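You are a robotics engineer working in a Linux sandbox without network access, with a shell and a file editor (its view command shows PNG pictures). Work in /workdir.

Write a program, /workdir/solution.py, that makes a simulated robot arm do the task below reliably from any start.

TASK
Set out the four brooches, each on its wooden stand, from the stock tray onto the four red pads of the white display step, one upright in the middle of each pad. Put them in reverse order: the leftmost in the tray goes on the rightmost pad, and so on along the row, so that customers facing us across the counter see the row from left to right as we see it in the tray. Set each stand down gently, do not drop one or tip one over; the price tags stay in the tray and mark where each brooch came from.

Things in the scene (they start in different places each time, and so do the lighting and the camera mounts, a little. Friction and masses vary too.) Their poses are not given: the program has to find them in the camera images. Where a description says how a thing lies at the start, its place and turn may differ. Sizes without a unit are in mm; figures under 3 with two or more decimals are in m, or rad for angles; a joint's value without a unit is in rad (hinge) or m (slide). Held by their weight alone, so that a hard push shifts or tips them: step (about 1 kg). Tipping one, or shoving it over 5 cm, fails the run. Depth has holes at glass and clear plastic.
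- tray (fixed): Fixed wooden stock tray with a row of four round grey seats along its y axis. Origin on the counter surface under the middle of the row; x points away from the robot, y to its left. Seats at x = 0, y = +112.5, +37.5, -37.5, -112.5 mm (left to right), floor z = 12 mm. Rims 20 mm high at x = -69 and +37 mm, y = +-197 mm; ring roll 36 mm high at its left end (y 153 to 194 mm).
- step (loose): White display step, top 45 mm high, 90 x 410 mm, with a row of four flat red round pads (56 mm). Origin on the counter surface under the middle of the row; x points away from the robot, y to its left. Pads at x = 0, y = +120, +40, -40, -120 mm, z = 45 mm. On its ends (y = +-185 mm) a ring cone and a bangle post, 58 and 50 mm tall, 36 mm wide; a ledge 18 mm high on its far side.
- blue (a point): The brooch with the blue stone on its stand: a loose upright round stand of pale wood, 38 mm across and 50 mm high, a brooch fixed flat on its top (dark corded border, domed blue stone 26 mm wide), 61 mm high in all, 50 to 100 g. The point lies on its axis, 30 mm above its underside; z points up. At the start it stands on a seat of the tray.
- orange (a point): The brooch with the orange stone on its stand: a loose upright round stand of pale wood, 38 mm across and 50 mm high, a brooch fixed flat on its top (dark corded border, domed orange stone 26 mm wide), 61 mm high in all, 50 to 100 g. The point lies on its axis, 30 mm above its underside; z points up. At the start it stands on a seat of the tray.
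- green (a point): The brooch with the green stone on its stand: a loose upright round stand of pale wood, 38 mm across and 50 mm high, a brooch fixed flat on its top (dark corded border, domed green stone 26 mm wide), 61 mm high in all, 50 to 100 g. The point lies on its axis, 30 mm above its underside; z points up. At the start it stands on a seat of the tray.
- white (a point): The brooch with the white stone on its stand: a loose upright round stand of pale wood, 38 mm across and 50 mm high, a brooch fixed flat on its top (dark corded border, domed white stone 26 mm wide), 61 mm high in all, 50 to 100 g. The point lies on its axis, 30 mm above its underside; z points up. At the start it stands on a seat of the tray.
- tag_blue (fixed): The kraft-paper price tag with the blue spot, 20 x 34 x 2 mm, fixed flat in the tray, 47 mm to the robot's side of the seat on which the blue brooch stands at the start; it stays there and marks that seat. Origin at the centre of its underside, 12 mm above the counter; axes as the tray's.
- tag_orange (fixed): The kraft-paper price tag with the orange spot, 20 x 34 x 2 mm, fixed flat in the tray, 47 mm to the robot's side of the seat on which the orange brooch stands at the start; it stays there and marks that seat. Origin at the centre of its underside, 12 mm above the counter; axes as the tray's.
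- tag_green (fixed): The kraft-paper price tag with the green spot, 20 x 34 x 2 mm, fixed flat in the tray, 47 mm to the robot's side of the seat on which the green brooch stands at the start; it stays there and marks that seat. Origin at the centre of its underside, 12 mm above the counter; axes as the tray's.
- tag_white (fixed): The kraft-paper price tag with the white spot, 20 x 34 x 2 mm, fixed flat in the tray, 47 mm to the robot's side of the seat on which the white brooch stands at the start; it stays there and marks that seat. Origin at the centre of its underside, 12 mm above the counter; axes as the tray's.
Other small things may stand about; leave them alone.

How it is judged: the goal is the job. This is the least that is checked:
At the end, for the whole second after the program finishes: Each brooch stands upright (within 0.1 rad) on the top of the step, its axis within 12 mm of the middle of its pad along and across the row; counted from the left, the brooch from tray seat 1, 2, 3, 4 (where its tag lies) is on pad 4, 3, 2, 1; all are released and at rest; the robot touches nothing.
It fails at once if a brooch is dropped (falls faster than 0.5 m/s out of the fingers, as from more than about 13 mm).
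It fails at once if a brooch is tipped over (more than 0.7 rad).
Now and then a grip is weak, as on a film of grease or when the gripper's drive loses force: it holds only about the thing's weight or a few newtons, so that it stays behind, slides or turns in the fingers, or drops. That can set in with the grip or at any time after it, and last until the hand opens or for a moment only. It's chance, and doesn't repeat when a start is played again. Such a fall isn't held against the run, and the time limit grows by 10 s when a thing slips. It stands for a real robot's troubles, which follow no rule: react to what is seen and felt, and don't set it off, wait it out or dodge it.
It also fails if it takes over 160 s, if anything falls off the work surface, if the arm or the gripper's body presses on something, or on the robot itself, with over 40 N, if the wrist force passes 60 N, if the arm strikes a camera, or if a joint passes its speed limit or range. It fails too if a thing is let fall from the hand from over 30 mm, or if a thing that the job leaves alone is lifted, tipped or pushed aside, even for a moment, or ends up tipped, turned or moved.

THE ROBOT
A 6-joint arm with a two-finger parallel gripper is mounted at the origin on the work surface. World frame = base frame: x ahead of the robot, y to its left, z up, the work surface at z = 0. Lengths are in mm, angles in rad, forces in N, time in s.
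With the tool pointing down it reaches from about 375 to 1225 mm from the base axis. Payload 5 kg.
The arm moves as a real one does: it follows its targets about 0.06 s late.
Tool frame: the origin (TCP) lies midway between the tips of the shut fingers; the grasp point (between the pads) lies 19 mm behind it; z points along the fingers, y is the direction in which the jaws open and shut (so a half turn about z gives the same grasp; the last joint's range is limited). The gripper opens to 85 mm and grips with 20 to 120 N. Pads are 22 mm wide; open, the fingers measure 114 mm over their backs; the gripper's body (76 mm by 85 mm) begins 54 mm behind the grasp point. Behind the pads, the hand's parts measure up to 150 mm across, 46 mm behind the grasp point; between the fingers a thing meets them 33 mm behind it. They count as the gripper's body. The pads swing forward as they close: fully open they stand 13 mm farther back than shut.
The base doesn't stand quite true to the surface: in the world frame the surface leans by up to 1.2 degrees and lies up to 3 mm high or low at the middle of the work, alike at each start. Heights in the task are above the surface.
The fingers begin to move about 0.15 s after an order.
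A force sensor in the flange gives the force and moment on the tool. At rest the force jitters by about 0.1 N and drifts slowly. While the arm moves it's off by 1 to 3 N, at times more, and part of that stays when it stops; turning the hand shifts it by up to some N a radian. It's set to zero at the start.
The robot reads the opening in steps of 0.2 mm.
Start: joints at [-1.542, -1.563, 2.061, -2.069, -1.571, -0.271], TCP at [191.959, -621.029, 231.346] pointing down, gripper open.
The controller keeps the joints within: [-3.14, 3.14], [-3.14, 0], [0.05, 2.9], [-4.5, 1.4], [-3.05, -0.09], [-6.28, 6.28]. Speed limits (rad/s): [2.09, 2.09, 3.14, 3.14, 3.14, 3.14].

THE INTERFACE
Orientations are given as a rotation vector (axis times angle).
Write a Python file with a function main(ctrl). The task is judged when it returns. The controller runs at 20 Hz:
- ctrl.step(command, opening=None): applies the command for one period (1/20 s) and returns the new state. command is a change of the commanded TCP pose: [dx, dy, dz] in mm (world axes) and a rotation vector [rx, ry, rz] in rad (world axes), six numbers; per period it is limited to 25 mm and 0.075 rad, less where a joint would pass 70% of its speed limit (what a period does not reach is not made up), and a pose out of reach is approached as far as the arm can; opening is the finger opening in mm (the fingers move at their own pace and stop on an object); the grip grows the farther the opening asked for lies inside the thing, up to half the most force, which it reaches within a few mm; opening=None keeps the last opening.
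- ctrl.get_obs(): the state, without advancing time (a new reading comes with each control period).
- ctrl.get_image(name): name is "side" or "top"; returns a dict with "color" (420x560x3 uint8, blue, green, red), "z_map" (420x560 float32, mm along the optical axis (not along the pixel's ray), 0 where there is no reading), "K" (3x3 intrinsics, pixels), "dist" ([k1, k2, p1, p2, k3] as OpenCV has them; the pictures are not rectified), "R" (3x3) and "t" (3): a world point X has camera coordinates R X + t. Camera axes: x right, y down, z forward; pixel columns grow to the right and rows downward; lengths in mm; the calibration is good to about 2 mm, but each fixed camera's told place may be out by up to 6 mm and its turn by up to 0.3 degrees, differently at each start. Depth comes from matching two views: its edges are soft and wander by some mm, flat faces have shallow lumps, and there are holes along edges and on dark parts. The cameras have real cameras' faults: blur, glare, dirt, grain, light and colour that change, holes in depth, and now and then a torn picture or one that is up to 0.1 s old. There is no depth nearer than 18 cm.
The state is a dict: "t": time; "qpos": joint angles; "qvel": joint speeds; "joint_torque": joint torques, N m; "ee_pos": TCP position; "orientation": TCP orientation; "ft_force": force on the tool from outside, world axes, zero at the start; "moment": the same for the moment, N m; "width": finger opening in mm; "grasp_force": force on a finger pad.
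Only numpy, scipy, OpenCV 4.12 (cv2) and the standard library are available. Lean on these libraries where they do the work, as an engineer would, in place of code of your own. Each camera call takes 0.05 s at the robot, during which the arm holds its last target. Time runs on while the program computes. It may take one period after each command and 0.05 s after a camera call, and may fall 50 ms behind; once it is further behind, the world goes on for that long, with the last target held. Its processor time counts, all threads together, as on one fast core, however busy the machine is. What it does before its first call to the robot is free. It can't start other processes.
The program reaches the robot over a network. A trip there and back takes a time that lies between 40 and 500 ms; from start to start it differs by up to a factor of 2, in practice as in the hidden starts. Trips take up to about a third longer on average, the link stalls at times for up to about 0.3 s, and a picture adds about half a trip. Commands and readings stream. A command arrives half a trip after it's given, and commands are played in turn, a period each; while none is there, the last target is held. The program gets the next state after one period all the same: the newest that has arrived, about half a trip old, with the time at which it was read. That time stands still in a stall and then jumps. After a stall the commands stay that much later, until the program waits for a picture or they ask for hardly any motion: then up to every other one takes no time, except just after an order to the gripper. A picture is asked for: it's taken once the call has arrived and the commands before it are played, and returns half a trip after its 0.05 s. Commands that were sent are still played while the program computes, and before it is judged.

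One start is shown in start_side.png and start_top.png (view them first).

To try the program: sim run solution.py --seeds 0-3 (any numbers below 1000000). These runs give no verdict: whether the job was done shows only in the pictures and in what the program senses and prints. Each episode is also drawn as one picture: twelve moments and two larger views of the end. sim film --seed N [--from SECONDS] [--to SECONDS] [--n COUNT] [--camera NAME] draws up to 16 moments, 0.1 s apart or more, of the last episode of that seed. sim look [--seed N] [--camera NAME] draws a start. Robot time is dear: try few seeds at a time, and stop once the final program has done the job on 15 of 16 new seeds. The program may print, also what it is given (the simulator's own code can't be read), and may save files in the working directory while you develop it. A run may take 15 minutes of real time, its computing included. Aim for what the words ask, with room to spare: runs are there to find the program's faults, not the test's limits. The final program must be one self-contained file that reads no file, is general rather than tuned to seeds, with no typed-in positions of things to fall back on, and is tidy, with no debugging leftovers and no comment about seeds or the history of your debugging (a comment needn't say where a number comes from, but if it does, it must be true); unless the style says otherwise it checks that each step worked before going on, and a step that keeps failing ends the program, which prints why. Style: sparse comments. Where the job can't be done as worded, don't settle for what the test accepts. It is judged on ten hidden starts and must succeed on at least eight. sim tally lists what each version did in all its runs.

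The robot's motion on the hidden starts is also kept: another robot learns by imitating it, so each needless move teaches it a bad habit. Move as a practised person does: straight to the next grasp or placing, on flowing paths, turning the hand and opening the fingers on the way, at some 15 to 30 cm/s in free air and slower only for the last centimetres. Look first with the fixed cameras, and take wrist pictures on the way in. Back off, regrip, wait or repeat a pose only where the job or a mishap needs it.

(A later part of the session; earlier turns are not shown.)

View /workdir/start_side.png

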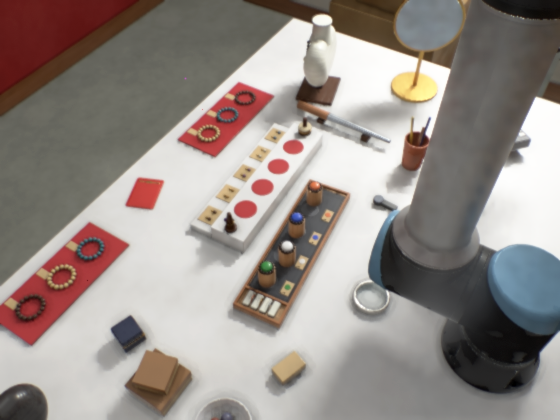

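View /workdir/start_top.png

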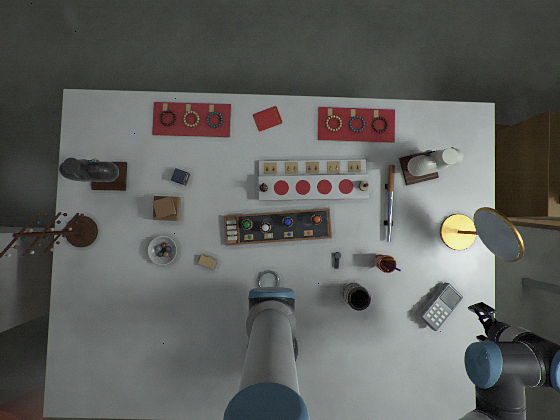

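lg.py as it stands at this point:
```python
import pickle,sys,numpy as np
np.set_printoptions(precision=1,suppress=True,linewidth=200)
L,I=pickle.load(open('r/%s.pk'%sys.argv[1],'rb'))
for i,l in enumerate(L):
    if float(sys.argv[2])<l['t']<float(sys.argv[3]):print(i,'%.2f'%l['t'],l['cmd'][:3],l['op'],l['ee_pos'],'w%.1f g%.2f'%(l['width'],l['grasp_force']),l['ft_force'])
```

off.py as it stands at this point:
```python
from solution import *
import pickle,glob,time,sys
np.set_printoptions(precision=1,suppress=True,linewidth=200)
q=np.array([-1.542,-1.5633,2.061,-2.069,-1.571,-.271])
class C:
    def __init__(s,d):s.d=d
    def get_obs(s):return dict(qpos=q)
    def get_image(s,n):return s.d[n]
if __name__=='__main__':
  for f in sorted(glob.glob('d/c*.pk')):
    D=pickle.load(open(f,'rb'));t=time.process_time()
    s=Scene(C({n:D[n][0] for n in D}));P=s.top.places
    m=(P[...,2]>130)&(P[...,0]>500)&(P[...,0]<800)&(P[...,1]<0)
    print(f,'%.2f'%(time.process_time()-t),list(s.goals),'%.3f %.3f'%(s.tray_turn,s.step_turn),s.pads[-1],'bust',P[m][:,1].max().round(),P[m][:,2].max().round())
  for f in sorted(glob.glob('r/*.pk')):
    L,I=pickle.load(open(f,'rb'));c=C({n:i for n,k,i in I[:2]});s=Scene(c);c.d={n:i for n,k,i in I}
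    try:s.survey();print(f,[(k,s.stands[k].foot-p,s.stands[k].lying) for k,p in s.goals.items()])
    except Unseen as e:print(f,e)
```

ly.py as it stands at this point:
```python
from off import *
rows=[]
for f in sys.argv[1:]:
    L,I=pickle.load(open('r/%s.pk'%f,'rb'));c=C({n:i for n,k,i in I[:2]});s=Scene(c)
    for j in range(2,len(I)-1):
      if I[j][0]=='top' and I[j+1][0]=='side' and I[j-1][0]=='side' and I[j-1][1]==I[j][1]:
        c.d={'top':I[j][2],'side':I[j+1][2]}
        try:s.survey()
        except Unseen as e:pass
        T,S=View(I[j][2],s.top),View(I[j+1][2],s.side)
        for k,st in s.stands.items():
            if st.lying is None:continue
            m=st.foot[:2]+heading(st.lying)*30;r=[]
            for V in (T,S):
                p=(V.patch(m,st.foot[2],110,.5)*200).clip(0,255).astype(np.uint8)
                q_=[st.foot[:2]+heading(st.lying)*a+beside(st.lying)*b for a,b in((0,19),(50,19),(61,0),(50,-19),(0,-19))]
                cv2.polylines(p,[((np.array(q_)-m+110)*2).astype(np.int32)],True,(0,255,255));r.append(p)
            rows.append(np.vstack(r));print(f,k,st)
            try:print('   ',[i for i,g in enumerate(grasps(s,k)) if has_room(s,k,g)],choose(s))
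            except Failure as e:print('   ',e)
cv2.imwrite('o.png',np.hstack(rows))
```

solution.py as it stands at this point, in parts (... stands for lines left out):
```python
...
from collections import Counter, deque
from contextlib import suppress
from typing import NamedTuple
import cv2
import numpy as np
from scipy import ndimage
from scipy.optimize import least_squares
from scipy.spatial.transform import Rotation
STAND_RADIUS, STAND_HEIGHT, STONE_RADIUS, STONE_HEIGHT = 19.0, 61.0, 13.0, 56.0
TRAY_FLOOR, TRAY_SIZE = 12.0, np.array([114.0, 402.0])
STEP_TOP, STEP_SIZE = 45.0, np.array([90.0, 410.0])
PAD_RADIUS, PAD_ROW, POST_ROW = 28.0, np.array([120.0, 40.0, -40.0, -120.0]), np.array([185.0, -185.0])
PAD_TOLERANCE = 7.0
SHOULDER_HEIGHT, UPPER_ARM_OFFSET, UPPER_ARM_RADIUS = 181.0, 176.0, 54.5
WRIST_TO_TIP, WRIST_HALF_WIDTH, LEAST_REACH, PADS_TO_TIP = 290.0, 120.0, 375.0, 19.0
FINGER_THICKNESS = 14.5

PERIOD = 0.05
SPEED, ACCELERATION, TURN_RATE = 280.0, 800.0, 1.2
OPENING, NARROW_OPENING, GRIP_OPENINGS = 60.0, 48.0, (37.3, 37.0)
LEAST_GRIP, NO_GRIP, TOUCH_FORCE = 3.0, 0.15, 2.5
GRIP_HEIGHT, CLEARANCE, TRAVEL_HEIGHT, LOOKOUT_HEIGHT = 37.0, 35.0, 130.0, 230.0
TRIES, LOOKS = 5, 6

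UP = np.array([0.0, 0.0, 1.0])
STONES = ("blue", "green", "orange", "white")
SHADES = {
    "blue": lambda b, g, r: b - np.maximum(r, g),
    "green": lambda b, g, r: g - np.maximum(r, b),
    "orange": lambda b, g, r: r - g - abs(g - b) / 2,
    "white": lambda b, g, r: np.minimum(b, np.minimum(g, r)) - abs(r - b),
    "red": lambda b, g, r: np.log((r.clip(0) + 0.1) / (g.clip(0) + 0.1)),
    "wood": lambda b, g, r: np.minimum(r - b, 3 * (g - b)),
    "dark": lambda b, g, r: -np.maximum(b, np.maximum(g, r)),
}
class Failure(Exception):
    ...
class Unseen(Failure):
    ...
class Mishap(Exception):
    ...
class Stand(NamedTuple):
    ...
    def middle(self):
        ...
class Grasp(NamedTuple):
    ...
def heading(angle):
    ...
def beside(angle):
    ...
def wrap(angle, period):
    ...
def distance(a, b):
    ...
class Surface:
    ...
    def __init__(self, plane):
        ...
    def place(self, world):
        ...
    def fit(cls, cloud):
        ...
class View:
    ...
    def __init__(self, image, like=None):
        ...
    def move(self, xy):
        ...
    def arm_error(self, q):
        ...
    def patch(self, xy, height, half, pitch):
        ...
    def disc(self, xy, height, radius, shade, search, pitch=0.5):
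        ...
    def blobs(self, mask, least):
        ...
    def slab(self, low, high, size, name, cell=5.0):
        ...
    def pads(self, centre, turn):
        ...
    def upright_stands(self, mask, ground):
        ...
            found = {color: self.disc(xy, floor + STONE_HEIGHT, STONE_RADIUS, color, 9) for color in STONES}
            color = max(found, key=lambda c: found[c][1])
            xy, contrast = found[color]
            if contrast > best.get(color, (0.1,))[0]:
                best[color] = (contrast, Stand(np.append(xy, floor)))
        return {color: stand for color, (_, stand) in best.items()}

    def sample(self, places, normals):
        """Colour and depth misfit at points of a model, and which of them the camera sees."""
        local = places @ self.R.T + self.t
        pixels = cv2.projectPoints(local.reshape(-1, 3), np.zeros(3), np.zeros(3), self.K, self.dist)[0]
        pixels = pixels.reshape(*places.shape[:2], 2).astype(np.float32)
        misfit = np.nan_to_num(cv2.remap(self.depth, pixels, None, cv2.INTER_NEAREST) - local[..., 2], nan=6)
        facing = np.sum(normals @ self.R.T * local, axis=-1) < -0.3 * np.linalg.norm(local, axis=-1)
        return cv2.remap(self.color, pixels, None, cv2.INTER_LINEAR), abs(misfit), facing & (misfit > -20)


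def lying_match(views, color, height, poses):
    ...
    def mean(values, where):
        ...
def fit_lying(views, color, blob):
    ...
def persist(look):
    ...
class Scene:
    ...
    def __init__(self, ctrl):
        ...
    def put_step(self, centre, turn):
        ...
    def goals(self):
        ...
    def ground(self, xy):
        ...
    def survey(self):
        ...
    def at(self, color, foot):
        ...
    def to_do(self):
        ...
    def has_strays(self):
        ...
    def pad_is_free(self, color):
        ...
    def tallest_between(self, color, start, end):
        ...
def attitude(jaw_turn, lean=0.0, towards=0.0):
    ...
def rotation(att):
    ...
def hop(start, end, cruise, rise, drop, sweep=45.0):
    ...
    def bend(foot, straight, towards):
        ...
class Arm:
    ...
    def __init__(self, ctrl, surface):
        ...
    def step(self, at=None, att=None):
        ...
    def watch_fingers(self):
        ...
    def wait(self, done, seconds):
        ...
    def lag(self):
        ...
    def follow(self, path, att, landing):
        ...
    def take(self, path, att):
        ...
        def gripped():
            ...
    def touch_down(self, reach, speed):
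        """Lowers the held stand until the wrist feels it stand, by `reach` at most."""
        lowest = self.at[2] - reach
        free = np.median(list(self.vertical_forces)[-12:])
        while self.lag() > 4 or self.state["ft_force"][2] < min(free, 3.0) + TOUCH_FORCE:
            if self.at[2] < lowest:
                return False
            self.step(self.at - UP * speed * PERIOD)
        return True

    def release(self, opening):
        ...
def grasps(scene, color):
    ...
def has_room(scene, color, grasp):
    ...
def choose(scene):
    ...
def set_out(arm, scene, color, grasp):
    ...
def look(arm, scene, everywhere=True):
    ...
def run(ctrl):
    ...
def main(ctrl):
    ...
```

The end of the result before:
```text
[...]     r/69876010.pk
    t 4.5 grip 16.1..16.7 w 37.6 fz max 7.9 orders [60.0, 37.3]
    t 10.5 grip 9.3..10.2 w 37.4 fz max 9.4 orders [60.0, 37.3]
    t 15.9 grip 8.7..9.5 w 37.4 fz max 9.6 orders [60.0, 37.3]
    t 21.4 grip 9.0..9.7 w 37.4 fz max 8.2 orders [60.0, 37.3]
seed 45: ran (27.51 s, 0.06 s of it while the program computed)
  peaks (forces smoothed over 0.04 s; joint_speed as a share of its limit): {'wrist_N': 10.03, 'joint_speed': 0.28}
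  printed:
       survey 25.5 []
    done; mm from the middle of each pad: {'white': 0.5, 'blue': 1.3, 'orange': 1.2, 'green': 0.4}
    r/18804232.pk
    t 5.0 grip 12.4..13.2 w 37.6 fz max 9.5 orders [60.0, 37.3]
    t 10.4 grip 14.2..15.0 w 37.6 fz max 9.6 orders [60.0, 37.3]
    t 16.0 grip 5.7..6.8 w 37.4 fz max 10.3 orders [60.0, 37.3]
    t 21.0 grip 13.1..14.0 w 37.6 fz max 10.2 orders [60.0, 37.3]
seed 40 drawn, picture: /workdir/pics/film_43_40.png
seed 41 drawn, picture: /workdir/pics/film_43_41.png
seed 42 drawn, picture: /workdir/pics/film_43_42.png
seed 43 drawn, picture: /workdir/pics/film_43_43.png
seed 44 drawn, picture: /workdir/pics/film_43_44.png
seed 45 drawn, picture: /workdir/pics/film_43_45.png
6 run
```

```bash
cd /workdir; python3 lg.py 71412121 6.2 8.3
```

```text
105 6.22 [ 4.1 13.2  0.2] None [580.4  56.4 130.9] w37.6 g12.31 [ 2.3 -2.5  0.8]
106 6.22 [ 4.1 13.2  0.2] None [580.4  56.4 130.9] w37.6 g12.31 [ 2.3 -2.5  0.8]
107 6.33 [ 4.1 13.2  0.2] None [589.3  84.9 131.4] w37.6 g12.31 [ 0.1 -1.2 -0.5]
108 6.34 [ 4.1 13.2  0.2] None [590.7  89.3 131.4] w37.6 g12.31 [-0.6 -0.8 -1. ]
109 6.39 [ 4.1 13.2  0.2] None [594.8 102.4 131.6] w37.6 g12.31 [ 1.9 -1.4  0.4]
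110 6.44 [ 4.1 13.2  0.2] None [598.9 115.6 131.8] w37.6 g12.31 [ 0.4 -1.2 -0. ]
111 6.51 [ 4.1 13.2  0. ] None [604.3 133.1 132.1] w37.6 g12.30 [ 0.2 -0.9 -0.4]
112 6.55 [ 4.  12.7 -2.3] None [607.8 144.1 132.3] w37.6 g12.30 [ 1.1 -0.9 -2.4]
113 6.60 [ 3.2 10.2 -5.4] None [611.8 157.2 132.5] w37.6 g12.30 [ 0.9 -0.7 -2.4]
114 6.69 [ 2.5  7.6 -8.4] None [619.4 181.4 133. ] w37.6 g12.30 [ 0.3  0.6 -2.6]
115 6.73 [ 1.5  4.5 -9.6] None [622.8 192.3 133.1] w37.6 g12.30 [ 0.4 -1.1 -2.3]
116 6.78 [ 0.8  2.2 -8.5] None [626.9 205.5 133.4] w37.6 g12.30 [ 0.2 -0.5 -0. ]
117 6.83 [ 0.4  0.9 -6.8] None [631.  218.7 133.5] w37.6 g12.30 [1.5 0.2 0.3]
118 6.88 [ 0.2  0.4 -5.2] None [635.2 231.7 133. ] w37.6 g12.30 [ 0.6 -0.6 -0. ]
119 6.93 [ 0.1  0.1 -4. ] None [639.2 243.8 130.5] w37.6 g12.30 [ 1.5 -1.1  0.7]
120 6.98 [ 0.  0. -3.] None [642.5 253.8 124.8] w37.6 g12.30 [ 2.  -0.6  0.4]
121 7.03 [ 0.   0.  -2.3] None [644.8 260.9 116.5] w37.6 g12.30 [ 1.9 -1.3 -1. ]
122 7.08 [ 0.   0.  -1.8] None [646.  265.3 107.2] w37.6 g12.30 [ 2.9 -0.3 -2.7]
123 7.13 [ 0.   0.  -1.4] None [646.4 267.4  98.6] w37.6 g12.30 [ 0.7  0.8 -2.9]
124 7.18 [ 0.  0. -1.] None [646.6 268.2  91.7] w37.6 g12.30 [ 0.8 -1.1 -2.5]
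125 7.22 [ 0.   0.  -0.8] None [646.7 268.5  87.4] w37.6 g12.30 [ 1.2 -0.2 -2.3]
126 7.22 [ 0.   0.  -0.6] None [646.7 268.5  87.4] w37.6 g12.30 [ 1.2 -0.2 -2.3]
127 7.22 [ 0.   0.  -0.4] None [646.7 268.5  87.4] w37.6 g12.30 [ 1.2 -0.2 -2.3]
128 7.22 [ 0.   0.  -0.4] None [646.7 268.5  87.4] w37.6 g12.30 [ 1.2 -0.2 -2.3]
129 7.22 [ 0.   0.  -0.1] None [646.7 268.5  87.4] w37.6 g12.30 [ 1.2 -0.2 -2.3]
130 7.49 [ 0.   0.  -0.1] None [647.  268.7  74.8] w37.6 g12.30 [ 0.3 -0.6 -0.7]
131 7.54 [ 0.   0.  -0.1] None [647.  268.7  74.7] w37.6 g12.30 [ 0.4 -0.6 -0.5]
132 7.59 [ 0.   0.  -0.1] None [647.1 268.7  74.7] w37.6 g12.30 [ 0.5 -0.4 -0.3]
133 7.62 [ 0.   0.  -0.1] None [647.1 268.7  74.7] w37.6 g12.30 [ 0.4 -0.5  0.2]
134 7.67 [0. 0. 0.] 60.0 [647.2 268.7  74.2] w37.6 g12.30 [ 0.5 -0.7 -0.1]
135 7.70 [0. 0. 0.] None [647.2 268.7  73.8] w37.6 g12.30 [ 0.5 -0.8  0.2]
136 7.71 [0. 0. 0.] None [647.2 268.7  73.7] w37.6 g12.30 [ 0.1 -0.9  0. ]
137 7.81 [0. 0. 0.] None [647.2 268.7  72.3] w37.6 g12.30 [ 0.2 -1.  -0.5]
138 7.86 [0. 0. 0.] None [647.1 268.7  71.8] w37.6 g12.30 [ 0.6 -0.9 -0.4]
139 7.94 [-0. -0.  1.] None [647.2 268.7  71.4] w37.6 g12.30 [ 0.4 -0.8  0. ]
140 7.98 [-0.  -0.   2.9] None [647.2 268.7  71.3] w37.6 g12.30 [ 0.3 -0.7  0.2]
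141 8.03 [-0.1 -0.1  4.9] None [647.2 268.7  71.2] w37.6 g12.30 [ 0.6 -1.  -0.1]
142 8.08 [-0.1 -0.1  6.8] None [647.2 268.7  71.2] w37.6 g12.30 [ 0.5 -0.7  0.2]
143 8.13 [-0.1 -0.1  8.8] None [647.2 268.7  71.2] w37.6 g12.30 [ 0.5 -0.8  0.3]
144 8.18 [-0.4 -0.4 10.7] None [647.2 268.7  71.2] w42.3 g0.00 [ 0.3 -0.7  0.8]
145 8.23 [-2.2 -2.4 11.6] None [647.2 268.7  71.2] w49.5 g0.00 [ 0.6 -0.6  0.7]
146 8.28 [-4.2 -4.7  9. ] None [647.2 268.7  71.3] w55.6 g0.00 [ 0.8 -0.9  0.2]
```

```bash
cd /workdir; python3 - <<'E'
s=open('solution.py').read()
s=s.replace("np.median(list(self.vertical_forces)[-12:])","np.median(self.vertical_forces)").replace("min(free, 3.0) + TOUCH_FORCE","free + TOUCH_FORCE").replace("3.0, 0.15, 2.5","3.0, 0.15, 3.5").replace("maxlen=30","maxlen=40")
open('solution.py','w').write(s)
E
sed -n '1,45p;275,700p' solution.py; awk 'length>120' solution.py
```

```text
"""Sets four brooch stands from the stock tray onto the display step, in reverse order."""
from collections import Counter, deque
from contextlib import suppress
from typing import NamedTuple

import cv2
import numpy as np
from scipy import ndimage
from scipy.optimize import least_squares
from scipy.spatial.transform import Rotation

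STAND_RADIUS, STAND_HEIGHT, STONE_RADIUS, STONE_HEIGHT = 19.0, 61.0, 13.0, 56.0
TRAY_FLOOR, TRAY_SIZE = 12.0, np.array([114.0, 402.0])
STEP_TOP, STEP_SIZE = 45.0, np.array([90.0, 410.0])
PAD_RADIUS, PAD_ROW, POST_ROW = 28.0, np.array([120.0, 40.0, -40.0, -120.0]), np.array([185.0, -185.0])
PAD_TOLERANCE = 7.0

SHOULDER_HEIGHT, UPPER_ARM_OFFSET, UPPER_ARM_RADIUS = 181.0, 176.0, 54.5
WRIST_TO_TIP, WRIST_HALF_WIDTH, LEAST_REACH, PADS_TO_TIP = 290.0, 120.0, 375.0, 19.0
FINGER_THICKNESS = 14.5

PERIOD = 0.05
SPEED, ACCELERATION, TURN_RATE = 280.0, 800.0, 1.2
OPENING, NARROW_OPENING, GRIP_OPENINGS = 60.0, 48.0, (37.3, 37.0)
LEAST_GRIP, NO_GRIP, TOUCH_FORCE = 3.0, 0.15, 3.5
GRIP_HEIGHT, CLEARANCE, TRAVEL_HEIGHT, LOOKOUT_HEIGHT = 37.0, 35.0, 130.0, 230.0
TRIES, LOOKS = 5, 6

UP = np.array([0.0, 0.0, 1.0])
STONES = ("blue", "green", "orange", "white")
SHADES = {
    "blue": lambda b, g, r: b - np.maximum(r, g),
    "green": lambda b, g, r: g - np.maximum(r, b),
    "orange": lambda b, g, r: r - g - abs(g - b) / 2,
    "white": lambda b, g, r: np.minimum(b, np.minimum(g, r)) - abs(r - b),
    "red": lambda b, g, r: np.log((r.clip(0) + 0.1) / (g.clip(0) + 0.1)),
    "wood": lambda b, g, r: np.minimum(r - b, 3 * (g - b)),
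    "dark": lambda b, g, r: -np.maximum(b, np.maximum(g, r)),
}


class Failure(Exception):
    """Ends the program."""


def persist(look):
    for _ in range(LOOKS - 1):
        try:
            return look()
        except Unseen:
            pass
    return look()


class Scene:
    """Where the step, the tray and the stands are, and where each stand belongs."""

    def __init__(self, ctrl):
        self.ctrl = ctrl
        q = ctrl.get_obs()["qpos"]
        top, side = self.top, self.side = View(ctrl.get_image("top")), View(ctrl.get_image("side"))
        centre, turn = top.pads(*top.slab(STEP_TOP - 7, STEP_TOP + 7, STEP_SIZE, "step"))
        side_centre, side_turn = side.pads(centre, turn)

        # The upper arm's place is known, so it shows how far each camera is out.
        estimates = np.array([centre - top.arm_error(q), side_centre - side.arm_error(q)])
        if distance(*estimates) > 14:
            raise Unseen("the cameras disagree about the step")
        self.put_step(estimates.mean(axis=0), (turn + side_turn) / 2)
        top.move(self.step - centre)
        side.move(self.step - side_centre)
        self.surface = Surface((top.surface.plane + side.surface.plane) / 2)

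        tray, self.tray_turn = top.slab(TRAY_FLOOR - 6, TRAY_FLOOR + 18, TRAY_SIZE, "tray")
        axes = np.array([heading(self.tray_turn), beside(self.tray_turn)])
        in_tray = np.all(abs((top.places[..., :2] - tray) @ axes.T) < TRAY_SIZE / 2, axis=-1)
        self.stands = top.upright_stands(in_tray & (top.places[..., 2] > TRAY_FLOOR + 38), lambda xy: TRAY_FLOOR)
        if len(self.stands) < len(STONES):
            raise Unseen(f"only these stands are seen in the tray: {list(self.stands)}")
        gaps = [distance(side.disc(s.foot[:2], TRAY_FLOOR + STONE_HEIGHT, STONE_RADIUS, color, 9)[0], s.foot)
                for color, s in self.stands.items()]
        if np.sum(np.array(gaps) > 5) > 1:
            raise Unseen("the cameras disagree about the stands")

        self.row = sorted(self.stands, key=lambda color: -self.stands[color].foot[:2] @ axes[1])
        self.order = [self.row[i] for i in (3, 0, 2, 1)]  # keeps the empty trips short
        self.starts = {color: stand.foot for color, stand in self.stands.items()}
        self.obstacles = top.places[np.isfinite(top.depth)]
        self.bare = top.places.copy()
        for foot in self.starts.values():
            self.bare[distance(top.places, foot) < STAND_RADIUS + 9, 2] = TRAY_FLOOR

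    def put_step(self, centre, turn):
        self.step, self.step_turn = centre, turn
        self.pads, self.posts = ([np.append(centre + y * beside(turn), STEP_TOP) for y in row]
                                 for row in (PAD_ROW, POST_ROW))

    @property
    def goals(self):
        return dict(zip(self.row, self.pads[::-1]))

    def ground(self, xy):
        heights = self.bare[distance(self.bare, xy) < 15, 2]
        return np.median(heights) if len(heights) else 0.0

    def survey(self):
        """Finds the step again, and the stands wherever they stand or lie."""
        top = View(self.ctrl.get_image("top"), self.top)
        with suppress(Unseen):
            centre, turn = top.pads(self.step, self.step_turn)
            if distance(centre, self.step) + abs(turn - self.step_turn) * PAD_ROW[0] > 4:
                self.put_step(centre, turn)
        h = top.places[..., 2]
        robot = ndimage.binary_dilation(h > 150, iterations=3)
        background = ndimage.maximum_filter(np.nan_to_num(self.bare[..., 2]), 3)
        rise = np.where(robot | (h < 15), 0, np.nan_to_num(h - background))
        stands = top.upright_stands(rise > 42, self.ground)
        missing = [color for color in STONES if color not in stands]
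        if missing:
            views = top, View(self.ctrl.get_image("side"), self.side)
            rest = ndimage.binary_opening(ndimage.binary_closing(rise > 15), np.ones((3, 3)))
            for stand in stands.values():
                rest &= distance(top.places, stand.foot) > STAND_RADIUS + 5
            blobs = [blob for blob in top.blobs(rest, 70) if len(blob) < 330]
            for color in missing:
                if not blobs:
                    raise Unseen(f"the {color} stand is not in view")
                fits = [fit_lying(views, color, blob) for blob in blobs]
                best = np.argmax([score for score, _ in fits])
                stands[color] = fits[best][1]
                blobs.pop(best)
        rolling = [color for color in missing if distance(stands[color].middle, self.stands[color].middle) > 5]
        self.stands, self.obstacles = stands, top.places[np.isfinite(h) & ~robot]
        if rolling:
            raise Unseen(f"the {rolling[0]} stand does not come to rest")

    def at(self, color, foot):
        stand = self.stands[color]
        return stand.lying is None and distance(stand.foot, foot) < PAD_TOLERANCE

    def to_do(self):
        """The stands that are not on their pads, strays first."""
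        return sorted((color for color in self.order if not self.at(color, self.goals[color])),
                      key=lambda color: self.at(color, self.starts[color]))

    def has_strays(self):
        return not all(self.at(color, self.starts[color]) for color in self.to_do())

    def pad_is_free(self, color):
        return all(distance(stand.middle, self.goals[color]) > (50 if stand.lying is None else 60)
                   for other, stand in self.stands.items() if other != color)

    def tallest_between(self, color, start, end):
        """The height to clear when this stand is carried straight from start to end."""
        line = np.linspace(start, end, 60)
        feet = self.posts + [stand.foot for c, stand in self.stands.items() if c != color]
        return STAND_HEIGHT + max((foot[2] for foot in feet if distance(line, foot).min() < 62), default=0.0)


# ---------------------------------------------------------------- moving

def attitude(jaw_turn, lean=0.0, towards=0.0):
    """A hand that points down, leaning towards a heading, as (swing x, swing y, twist)."""
    return np.append(lean * beside(towards), jaw_turn)


def rotation(att):
    return Rotation.from_rotvec([att[0], att[1], 0.0]) * Rotation.from_euler("xz", [np.pi, att[2] - np.pi / 2])


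def hop(start, end, cruise, rise, drop, sweep=45.0):
    """A path that leaves straight up by `rise`, crosses at `cruise` and arrives straight down by `drop`."""
    cruise = max(cruise, start[2] + rise, end[2] + drop)
    across = np.append((end - start)[:2], 0.0)
    across *= min(0.5, sweep / max(np.linalg.norm(across), 1e-6))
    t = np.linspace(0, 1, 30)[:, None]

    def bend(foot, straight, towards):
        return np.append(foot[:2], cruise) + (1 - t) ** 2 * UP * (foot[2] + straight - cruise) + t ** 2 * towards

    return np.vstack([start, bend(start, rise, across), bend(end, drop, -across)[::-1], end])


class Arm:
    """Streams the hand's target pose, kept as a place and an attitude."""

    def __init__(self, ctrl, surface):
        self.ctrl, self.surface = ctrl, surface
        self.state = ctrl.get_obs()
        self.at = surface.place(self.state["ee_pos"])
        self.rotation = Rotation.from_matrix(surface.tilt).inv() * Rotation.from_rotvec(self.state["orientation"])
        jaw = self.rotation.apply([0.0, 1.0, 0.0])
        self.attitude = attitude(np.arctan2(-jaw[1], -jaw[0]))
        self.opening = None
        self.held_at = None
        self.open_by = np.inf
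        self.vertical_forces = deque(maxlen=40)

    def step(self, at=None, att=None):
        at, att = self.at if at is None else at, self.attitude if att is None else att
        turned = rotation(att)
        change = np.array([at - self.at, (turned * self.rotation.inv()).as_rotvec()]) @ self.surface.tilt.T
        self.state = self.ctrl.step(change.ravel(), self.opening)
        self.at, self.attitude, self.rotation, self.opening = at, att, turned, None
        self.vertical_forces.append(self.state["ft_force"][2])
        self.watch_fingers()

    def watch_fingers(self):
        now = self.state["t"]
        if self.state["width"] > NARROW_OPENING - 3:
            self.open_by = np.inf
        if now > self.open_by:
            raise Failure("the fingers do not open")
        if self.held_at is not None:
            if self.state["grasp_force"] > NO_GRIP:
                self.held_at = now
            elif now > self.held_at + 0.12:
                self.held_at = None
                if not self.wait(lambda: self.state["grasp_force"] > NO_GRIP, 0.3):
                    raise Mishap("it slipped out of the fingers")
                self.held_at = self.state["t"]

    def wait(self, done, seconds):
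        for _ in range(round(seconds / PERIOD)):
            if done():
                break
            self.step()
        return done()

    def lag(self):
        return np.linalg.norm(self.surface.place(self.state["ee_pos"]) - self.at)

    def follow(self, path, att, landing):
        """Runs along the path, turning between its straight ends and slowing to the speed `landing`."""
        arc = np.append(0, np.cumsum(np.linalg.norm(np.diff(path, axis=0), axis=1) + 1e-3))
        s, ds = np.linspace(0, arc[-1], int(arc[-1]) + 4, retstep=True)
        points = np.column_stack([np.interp(s, arc, c) for c in path.T])
        share = np.sin(np.interp(s, arc[[1, -2]], [0, np.pi / 2])) ** 2
        start, turn = self.attitude, att - self.attitude
        direction = ndimage.gaussian_filter1d(np.gradient(points, ds, axis=0), 4, axis=0)
        curvature = np.linalg.norm(np.gradient(direction, ds, axis=0), axis=1)
        turning = np.linalg.norm(turn * [2, 2, 1]) * np.gradient(share, ds)
        speed = np.min([np.full(len(s), SPEED), landing + 5.5 * (s[-1] - s),
                        np.sqrt(2 * ACCELERATION / (curvature + 1e-9)), TURN_RATE / (turning + 1e-9)], axis=0)
        speed[0] = 0.0
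        gain = 2 * ACCELERATION * s
        squared = np.minimum.accumulate(speed ** 2 - gain) + gain
        squared = np.minimum.accumulate((squared + gain)[::-1])[::-1] - gain
        speed = np.sqrt(squared.clip(0))
        times = np.append(0, np.cumsum(2 * ds / (speed[1:] + speed[:-1])))
        for t in np.linspace(0, times[-1], int(times[-1] / PERIOD) + 2)[1:]:
            self.step(np.array([np.interp(t, times, c) for c in points.T]), start + turn * np.interp(t, times, share))

    def take(self, path, att):
        """Grips lightly, so that a stand that meets something yields in the fingers."""
        def gripped():
            return self.state["grasp_force"] > LEAST_GRIP

        self.follow(path, att, 25.0)
        self.opening = GRIP_OPENINGS[0]
        self.wait(lambda: self.state["width"] < 2 * STAND_RADIUS + 0.5, 2.5)
        if not self.wait(gripped, 0.4):
            self.opening = GRIP_OPENINGS[1]
            self.wait(gripped, 1.2)
        if not gripped() or self.state["width"] > 2 * STAND_RADIUS + 2:
            self.release(NARROW_OPENING)
            raise Mishap("the fingers found no good hold")
        self.held_at = self.state["t"]

    def touch_down(self, reach, speed):
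        """Lowers the held stand until the wrist feels it stand, by `reach` at most."""
        lowest = self.at[2] - reach
        free = np.median(self.vertical_forces)
        while self.lag() > 4 or self.state["ft_force"][2] < free + TOUCH_FORCE:
            if self.at[2] < lowest:
                return False
            self.step(self.at - UP * speed * PERIOD)
        return True

    def release(self, opening):
        self.held_at, self.opening, self.open_by = None, opening, self.state["t"] + 2.0
        for _ in range(5):
            self.step()


# ---------------------------------------------------------------- the job

def grasps(scene, color):
    """The ways to take the stand, best first."""
    foot, lying = scene.stands[color]
    if lying is None:
        holds = [(foot + UP * GRIP_HEIGHT, attitude(scene.tray_turn + extra), attitude(scene.step_turn))
                 for extra in sorted(np.arange(-5, 7) * np.pi / 12, key=abs)]
    else:
        # The hand leans towards the stone to take it, and away from the robot to stand it up.
        twist = wrap(lying + np.pi / 2, np.pi)
        twist_upright = wrap(twist + scene.step_turn + np.pi - lying, 2 * np.pi)
        holds = [(foot + np.append(along * heading(lying), 10), attitude(twist, lean, lying),
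                  attitude(twist_upright, np.pi / 2 - lean, scene.step_turn))
                 for along in (32, 25, 39, 18) for lean in np.radians([20, 10, 30]) if along > 20 or lean > 0.3]
    return [Grasp(centre + rotation(take).apply(UP) * PADS_TO_TIP, opening, take, put)
            for opening in (OPENING, NARROW_OPENING) for centre, take, put in holds]


def has_room(scene, color, grasp):
    tool = rotation(grasp.take).as_matrix()
    if np.hypot(*(grasp.tip - tool[:, 2] * WRIST_TO_TIP)[:2]) < LEAST_REACH:
        return False
    foot, lying = scene.stands[color]
    body = foot[None, :2] if lying is None else foot[:2] + np.outer(np.linspace(10, 46, 7), heading(lying))
    others = scene.obstacles[distance(scene.obstacles, grasp.tip) < 200]
    others = others[distance(others[:, None], body).min(axis=1) > STAND_RADIUS + 6]
    x, y, z = ((others - grasp.tip) @ tool).T
    # Fingers, links and body: half sizes along the tool's x and y, and their span behind the tip.
    boxes = (12, grasp.opening / 2 + FINGER_THICKNESS, 0, 45), (20, 70, 45, 110), (42, 47, 70, 300)
    return sum(np.sum((abs(x) < dx) & (abs(y) < dy) & (-z > near) & (-z < far)) for dx, dy, near, far in boxes) < 5


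def choose(scene):
    """The next stand and its grasp."""
    for color in filter(scene.pad_is_free, scene.to_do()):
        for grasp in grasps(scene, color):
            if not scene.has_strays() or has_room(scene, color, grasp):
                return color, grasp
    raise Failure(f"the hand has no room to set out {' or '.join(scene.to_do())}")


def set_out(arm, scene, color, grasp):
    foot, lying = scene.stands[color]
    pad = scene.goals[color]
    goal = pad + (rotation(grasp.put) * rotation(grasp.take).inv()).apply(grasp.tip - foot)
    if arm.at[2] > TRAVEL_HEIGHT:
        arm.opening = grasp.opening
        arm.take(hop(arm.at, grasp.tip, arm.at[2], 0, 90 if scene.has_strays() else 50, sweep=170), grasp.take)
    else:
        arm.take(hop(arm.at, grasp.tip, TRAVEL_HEIGHT, 28, 50), grasp.take)

    if lying is None:
        cruise = scene.tallest_between(color, foot, pad) + CLEARANCE + grasp.tip[2] - foot[2]
        carry = hop(grasp.tip, goal + UP * 0.2, cruise, 45 if scene.has_strays() else 20, 12)
    else:
        carry = hop(grasp.tip, goal + UP * 2, LOOKOUT_HEIGHT, 110, 90)
    arm.follow(carry, grasp.put, 6.0)
    felt = arm.touch_down(4.0, 1.5) if lying is None else arm.touch_down(15.0, 5.0)
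    arm.release(OPENING if lying is None else NARROW_OPENING)
    scene.stands[color] = Stand(pad)
    if not felt or lying is not None or scene.has_strays():
        look(arm, scene)
    elif not scene.to_do():
        look(arm, scene, everywhere=False)


def look(arm, scene, everywhere=True):
    """Draws the hand back to the right, out of the cameras' way, and surveys the scene."""
    things = scene.pads + (list(scene.starts.values()) if everywhere else [])
    in_sight = min(p[1] for p in things) - (110 if everywhere else 40)
    camera = -scene.top.t @ scene.top.R
    nearness = (LOOKOUT_HEIGHT + WRIST_TO_TIP - STEP_TOP) / (camera[2] - STEP_TOP)
    xy = np.array([scene.pads[-1][0], in_sight + nearness * (camera[1] - in_sight) - WRIST_HALF_WIDTH])
    nearby = scene.bare[distance(scene.bare, xy) < 110, 2]
    height = max(LOOKOUT_HEIGHT, np.percentile(nearby, 99.5) + 60)
    rise = np.clip(TRAVEL_HEIGHT - arm.at[2], 0, 70 if arm.attitude[:2].any() else 45)
    arm.follow(hop(arm.at, np.append(xy, height), height, rise, 0, sweep=110), attitude(arm.attitude[2]), 30.0)
    if everywhere:
        persist(scene.survey)
    else:
        try:
            scene.survey()
        except Unseen:
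            look(arm, scene)


def run(ctrl):
    scene = persist(lambda: Scene(ctrl))
    arm = Arm(ctrl, scene.surface)
    tries = Counter()
    while scene.to_do():
        color, grasp = choose(scene)
        tries[color] += 1
        if tries[color] > TRIES:
            raise Failure(f"the {color} stand is not on its pad after {TRIES} tries")
        try:
            set_out(arm, scene, color, grasp)
        except Mishap as mishap:
            print(f"{color} stand: {mishap}")
            look(arm, scene)
    offsets = {color: round(float(distance(scene.stands[color].foot, pad)), 1) for color, pad in scene.goals.items()}
    print(f"done; mm from the middle of each pad: {offsets}")


def main(ctrl):
    cv2.setNumThreads(1)
    try:
        run(ctrl)
    except Failure as failure:
        print(f"stopped: {failure}")
```

```bash
cd /workdir; python3 - <<'E'
s=open('solution.py').read()
s=s.replace("def persist(look):","def persist(attempt):").replace("return look()","return attempt()")
a=s.index("        in_tray = np.all");b=s.index("        if len(self.stands) < len(STONES):\n            raise")
s=s[:a]+'''        self.stands = {}
        for view in (top, side):
            if len(self.stands) < len(STONES):
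                in_tray = np.all(abs((view.places[..., :2] - tray) @ axes.T) < TRAY_SIZE / 2, axis=-1)
                tops = in_tray & (view.places[..., 2] > TRAY_FLOOR + 42)
                self.stands = view.upright_stands(tops, lambda xy: TRAY_FLOOR) | self.stands
'''+s[b:]
s=s.replace("np.sum(np.array(gaps) > 5) > 1","np.sum(np.array(gaps) > 5) > 2")
s=s.replace('''top.blobs(rest, 70) if len(blob) < 330]
''','''top.blobs(rest, 70) if len(blob) < 330
                     and np.percentile(blob[:, 2], 90) - self.ground(blob.mean(axis=0)) < STONE_HEIGHT - 4]
''')
s=s.replace('''        missing = [color for color in STONES if color not in stands]
        if missing:
            views = top, View(self.ctrl.get_image("side"), self.side)
''','''        if len(stands) < len(STONES):
            side = View(self.ctrl.get_image("side"), self.side)
            for color, stand in self.stands.items():
                if color not in stands and stand.lying is None and side.shows_upright(color, stand.foot):
                    stands[color] = stand
        missing = [color for color in STONES if color not in stands]
        if missing:
''').replace("fit_lying(views, color, blob) for blob in blobs","fit_lying((top, side), color, blob) for blob in blobs")
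s=s.replace('''    def sample(self''','''    def shows_upright(self, color, foot):
        stone = foot + UP * STONE_HEIGHT
        xy, contrast = self.disc(stone[:2], stone[2], STONE_RADIUS, color, 9)
        solid = np.sum(np.linalg.norm(self.places - stone, axis=-1) < STONE_RADIUS)
        return distance(xy, stone) < 5 and contrast > 0.1 and solid > 25

    def sample(self''')
a=s.index("        gaps = [");b=s.index('            raise Unseen("the cameras disagree about the stands")')
s=s[:a]+'''        if not any(side.shows_upright(color, stand.foot) for color, stand in self.stands.items()):
'''+s[b:]
open('solution.py','w').write(s)
E
cat > o3.py <<'E'
from off import *
E=[];n=0
for f in sorted(glob.glob('d/c*.pk')):
    D=pickle.load(open(f,'rb'));d={n:D[n][0] for n in D};s=Scene(C(d));o=[]
    for k,st in s.stands.items():
        t=dict(d['top']);t['z_map']=np.where(distance(s.top.places,st.foot)<24,0,t['z_map'])
        try:s2=Scene(C(dict(d,top=t)));o.append(distance(s2.stands[k].foot,st.foot) if s2.row==s.row else 99)
        except Unseen:o.append(-1)
    print(f,np.array(o),[int(s.side.shows_upright(k,st.foot)) for k,st in s.stands.items()],[int(s.side.shows_upright(k,p)) for k,p in s.goals.items()])
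for f in sorted(glob.glob('r/*.pk')):
    L,I=pickle.load(open(f,'rb'));c=C({n:i for n,k,i in I[:2]});s=Scene(c);c.d={n:i for n,k,i in I};s.stands={k:Stand(p) for k,p in s.goals.items()}
    try:s.survey();s.survey();print(f,s.to_do())
    except Unseen as e:print(f,e)
E
python3 o3.py; python3 ly.py 68997641 42921420 98208356 81443433| grep -c Stand
```

```text
d/c00_0.pk [1.  0.5 2.  0.9] [1, 1, 1, 1] [0, 0, 0, 0]
d/c01_0.pk [1.2 1.  0.4 0.4] [1, 1, 1, 1] [0, 0, 0, 0]
d/c02_0.pk [0.6 0.9 0.4 1.3] [1, 1, 1, 1] [0, 0, 0, 0]
d/c03_0.pk [1.2 0.5 1.9 2.1] [1, 1, 1, 1] [0, 0, 0, 0]
d/c04_0.pk [3.8 1.7 2.3 3.7] [1, 1, 1, 1] [0, 0, 0, 0]
d/c05_0.pk [1.8 1.3 1.9 1.1] [1, 1, 1, 1] [0, 0, 0, 0]
d/c06_1584.pk [1.2 0.9 0.7 2. ] [1, 1, 1, 1] [0, 0, 0, 0]
d/c07_6294.pk [1.7 1.9 3.5 1. ] [1, 1, 1, 1] [0, 0, 0, 0]
d/c08_4197.pk [1.  0.7 0.4 0.7] [1, 1, 1, 1] [0, 0, 0, 0]
d/c09_3015.pk [1.6 0.3 0.7 0.8] [1, 1, 1, 1] [0, 0, 0, 0]
d/c10_4416.pk [0.8 0.9 0.7 1.5] [1, 1, 1, 1] [0, 0, 0, 0]
d/c11_4989.pk [0.9 1.  1.8 1.3] [1, 1, 1, 1] [0, 0, 0, 0]
d/c12_4281.pk [2.  1.2 1.  1.9] [1, 1, 1, 1] [0, 0, 0, 0]
d/c13_2039.pk [0.5 0.6 2.3 1.2] [1, 1, 1, 1] [0, 0, 0, 0]
d/c14_3519.pk [1.  0.7 0.7 1. ] [1, 1, 1, 1] [0, 0, 0, 0]
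d/c15_485.pk [1.1 0.3 1.3 0.6] [1, 1, 1, 1] [0, 0, 0, 0]
d/c16_6731.pk [0.7 1.1 0.6 0.4] [1, 1, 1, 1] [0, 0, 0, 0]
d/c17_9935.pk [1.6 1.4 1.  0.3] [1, 1, 1, 1] [0, 0, 0, 0]
r/18804232.pk []
r/42921420.pk []
r/50289657.pk []
r/57701160.pk []
r/63138778.pk ['white']
r/63815494.pk []
r/65030947.pk the white stand is not in view
r/65604775.pk []
r/68186815.pk []
r/68997641.pk the white stand does not come to rest
r/69493089.pk []
r/69876010.pk []
r/69908517.pk the blue stand is not in view
r/71412121.pk []
r/72937051.pk []
r/73950427.pk []
r/74902056.pk []
r/81443433.pk []
r/82520958.pk []
r/98208356.pk the orange stand does not come to rest
15
```

```bash
cd /workdir; sim run solution.py --seeds 100-107 | grep -v drawn
```

```text
seed 100: ran (26.11 s, 0.3 s of it while the program computed)
  peaks (forces smoothed over 0.04 s; joint_speed as a share of its limit): {'wrist_N': 13.13, 'joint_speed': 0.29}
  printed:
    done; mm from the middle of each pad: {'green': 0.9, 'blue': 2.0, 'white': 2.1, 'orange': 2.3}
seed 101: ran (27.87 s, 0.58 s of it while the program computed)
  peaks (forces smoothed over 0.04 s; joint_speed as a share of its limit): {'wrist_N': 12.84, 'joint_speed': 0.25}
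  printed:
    done; mm from the middle of each pad: {'orange': 1.3, 'blue': 1.2, 'white': 0.3, 'green': 0.7}
seed 102: ran (27.9 s, 0.18 s of it while the program computed)
  peaks (forces smoothed over 0.04 s; joint_speed as a share of its limit): {'wrist_N': 10.94, 'joint_speed': 0.29}
  printed:
    done; mm from the middle of each pad: {'white': 0.7, 'orange': 0.4, 'green': 1.1, 'blue': 1.9}
seed 103: ran (26.31 s, 0.24 s of it while the program computed)
  peaks (forces smoothed over 0.04 s; joint_speed as a share of its limit): {'wrist_N': 13.84, 'joint_speed': 0.26}
  printed:
    done; mm from the middle of each pad: {'white': 0.7, 'orange': 0.5, 'blue': 1.1, 'green': 0.0}
seed 104: ran (26.17 s, 0.23 s of it while the program computed)
  peaks (forces smoothed over 0.04 s; joint_speed as a share of its limit): {'wrist_N': 9.76, 'joint_speed': 0.31}
  printed:
    done; mm from the middle of each pad: {'blue': 2.4, 'white': 2.0, 'orange': 3.0, 'green': 2.6}
seed 105: ran (29.9 s, 0.19 s of it while the program computed)
  peaks (forces smoothed over 0.04 s; joint_speed as a share of its limit): {'wrist_N': 14.62, 'joint_speed': 0.32}
  printed:
    done; mm from the middle of each pad: {'orange': 2.2, 'green': 2.1, 'blue': 2.0, 'white': 1.9}
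seed 106: ran (25.97 s, 0.18 s of it while the program computed)
  peaks (forces smoothed over 0.04 s; joint_speed as a share of its limit): {'wrist_N': 10.93, 'joint_speed': 0.29}
  printed:
    done; mm from the middle of each pad: {'orange': 1.9, 'green': 0.8, 'blue': 1.2, 'white': 1.8}
seed 107: ran (30.2 s, 0.2 s of it while the program computed)
  peaks (forces smoothed over 0.04 s; joint_speed as a share of its limit): {'wrist_N': 14.93, 'joint_speed': 0.32}
  printed:
    done; mm from the middle of each pad: {'white': 0.4, 'blue': 1.7, 'orange': 1.6, 'green': 2.2}
8 run
```

```bash
cd /workdir; sim run solution.py --seeds 108-115 | grep -v drawn; python3 - <<'E'
import cv2,glob
t=[]
for s in range(100,116):
    i=cv2.imread(glob.glob('pics/film_*_%d.png'%s)[0]);c=cv2.resize(i[800:1060,680:1030],(490,364),interpolation=cv2.INTER_CUBIC).astype(float)
    c=(255*(c/c.max())**.8).astype('uint8');cv2.putText(c,str(s),(5,20),0,.7,(0,255,255),2);t.append(c)
cv2.imwrite('o.png',cv2.vconcat([cv2.hconcat(t[k:k+4]) for k in (0,4,8,12)]))
E
sim tally | tail -20
```

View /workdir/o.png

```text
seed 108: ran (27.02 s, 0.27 s of it while the program computed)
  peaks (forces smoothed over 0.04 s; joint_speed as a share of its limit): {'wrist_N': 11.93, 'joint_speed': 0.32}
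  printed:
    done; mm from the middle of each pad: {'green': 1.0, 'blue': 0.7, 'orange': 1.7, 'white': 1.4}
seed 109: ran (27.14 s, 0.22 s of it while the program computed)
  peaks (forces smoothed over 0.04 s; joint_speed as a share of its limit): {'wrist_N': 9.96, 'joint_speed': 0.29}
  printed:
    done; mm from the middle of each pad: {'orange': 2.3, 'blue': 2.3, 'green': 0.8, 'white': 1.6}
seed 110: ran (26.42 s, 0.17 s of it while the program computed)
  peaks (forces smoothed over 0.04 s; joint_speed as a share of its limit): {'wrist_N': 20.59, 'joint_speed': 0.28}
  printed:
    done; mm from the middle of each pad: {'white': 1.0, 'green': 0.6, 'orange': 2.5, 'blue': 2.7}
seed 111: ran (26.48 s, 0.18 s of it while the program computed)
  peaks (forces smoothed over 0.04 s; joint_speed as a share of its limit): {'wrist_N': 9.73, 'joint_speed': 0.27}
  printed:
    done; mm from the middle of each pad: {'white': 1.1, 'blue': 0.6, 'green': 1.8, 'orange': 1.2}
seed 112: ran (26.98 s, 0.21 s of it while the program computed)
  peaks (forces smoothed over 0.04 s; joint_speed as a share of its limit): {'wrist_N': 10.78, 'joint_speed': 0.28}
  printed:
    done; mm from the middle of each pad: {'green': 1.8, 'white': 1.6, 'blue': 1.0, 'orange': 1.3}
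seed 113: ran (33.47 s, 0.23 s of it while the program computed)
  peaks (forces smoothed over 0.04 s; joint_speed as a share of its limit): {'wrist_N': 15.96, 'joint_speed': 0.29}
  printed:
    done; mm from the middle of each pad: {'green': 0.9, 'orange': 0.9, 'blue': 2.2, 'white': 2.6}
seed 114: ran (25.77 s, 0.25 s of it while the program computed)
  peaks (forces smoothed over 0.04 s; joint_speed as a share of its limit): {'wrist_N': 9.8, 'joint_speed': 0.28}
  printed:
    done; mm from the middle of each pad: {'orange': 2.4, 'blue': 2.9, 'green': 2.5, 'white': 3.3}
seed 115: ran (32.97 s, 0.36 s of it while the program computed)
  peaks (forces smoothed over 0.04 s; joint_speed as a share of its limit): {'wrist_N': 10.69, 'joint_speed': 0.31}
  printed:
    done; mm from the middle of each pad: {'green': 0.8, 'orange': 0.0, 'white': 0.1, 'blue': 0.2}
8 run
version 1, cap.py: 6 runs, on seeds 0-5; peak wrist force 0 N, highest fall 0 mm, largest shift of a thing to be left alone 0 mm
version 2, cap.py: 12 runs, on seeds 6-17; peak wrist force 0 N, highest fall 0 mm, largest shift of a thing to be left alone 0 mm
version 3, x1.py: 1 runs, on seeds 1; peak wrist force 32 N, highest fall 0 mm, largest shift of a thing to be left alone 0 mm
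version 4, x2.py: 1 runs, on seeds 2; peak wrist force 50 N, highest fall 0 mm, largest shift of a thing to be left alone 0 mm
version 5, x3.py: 6 runs, on seeds 20-25; peak wrist force 14 N, highest fall 0 mm, largest shift of a thing to be left alone 0 mm
version 6, i1.py: 2 runs, on seeds 30-31; peak wrist force 11 N, highest fall 37 mm, largest shift of a thing to be left alone 0 mm
version 7, i1.py: 3 runs, on seeds 32-34; peak wrist force 7 N, highest fall 50 mm, largest shift of a thing to be left alone 0 mm
version 8, i1.py: 2 runs, on seeds 35-36; peak wrist force 10 N, highest fall 42 mm, largest shift of a thing to be left alone 0 mm
version 9, i2.py: 2 runs, on seeds 33-34; peak wrist force 29 N, highest fall 88 mm, largest shift of a thing to be left alone 0 mm
version 10, i1.py: 2 runs, on seeds 36-37; peak wrist force 24 N, highest fall 16 mm, largest shift of a thing to be left alone 9 mm
version 11, h.py: 6 runs, on seeds 40-45; peak wrist force 15 N, highest fall 0 mm, largest shift of a thing to be left alone 0 mm
version 12, solution.py as it stands: 16 runs, on seeds 100-115; peak wrist force 21 N, highest fall 0 mm, largest shift of a thing to be left alone 0 mm
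```

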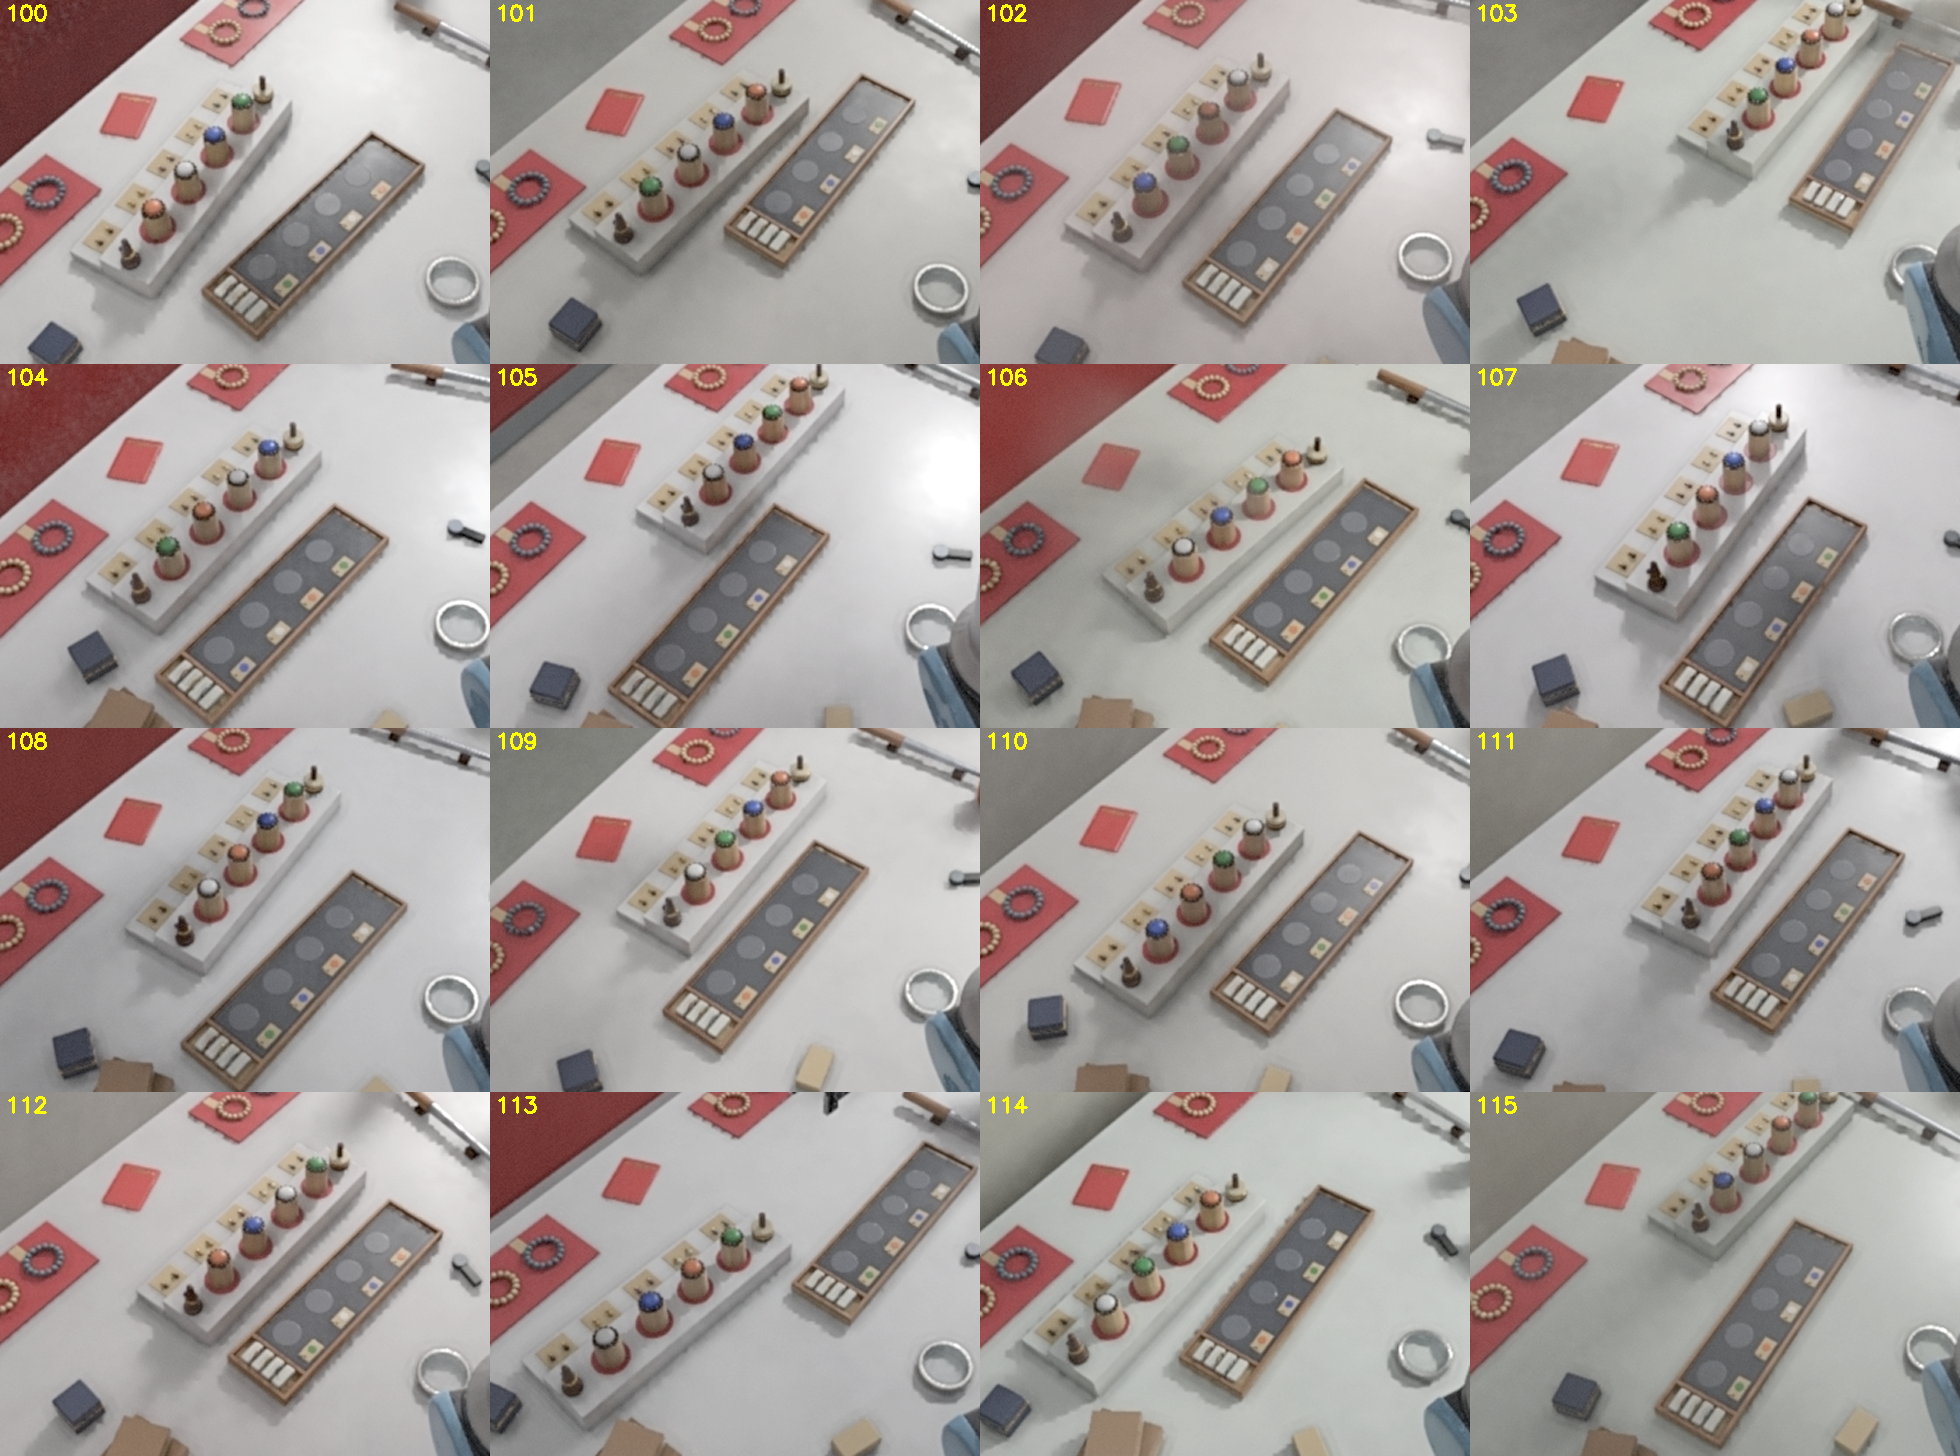

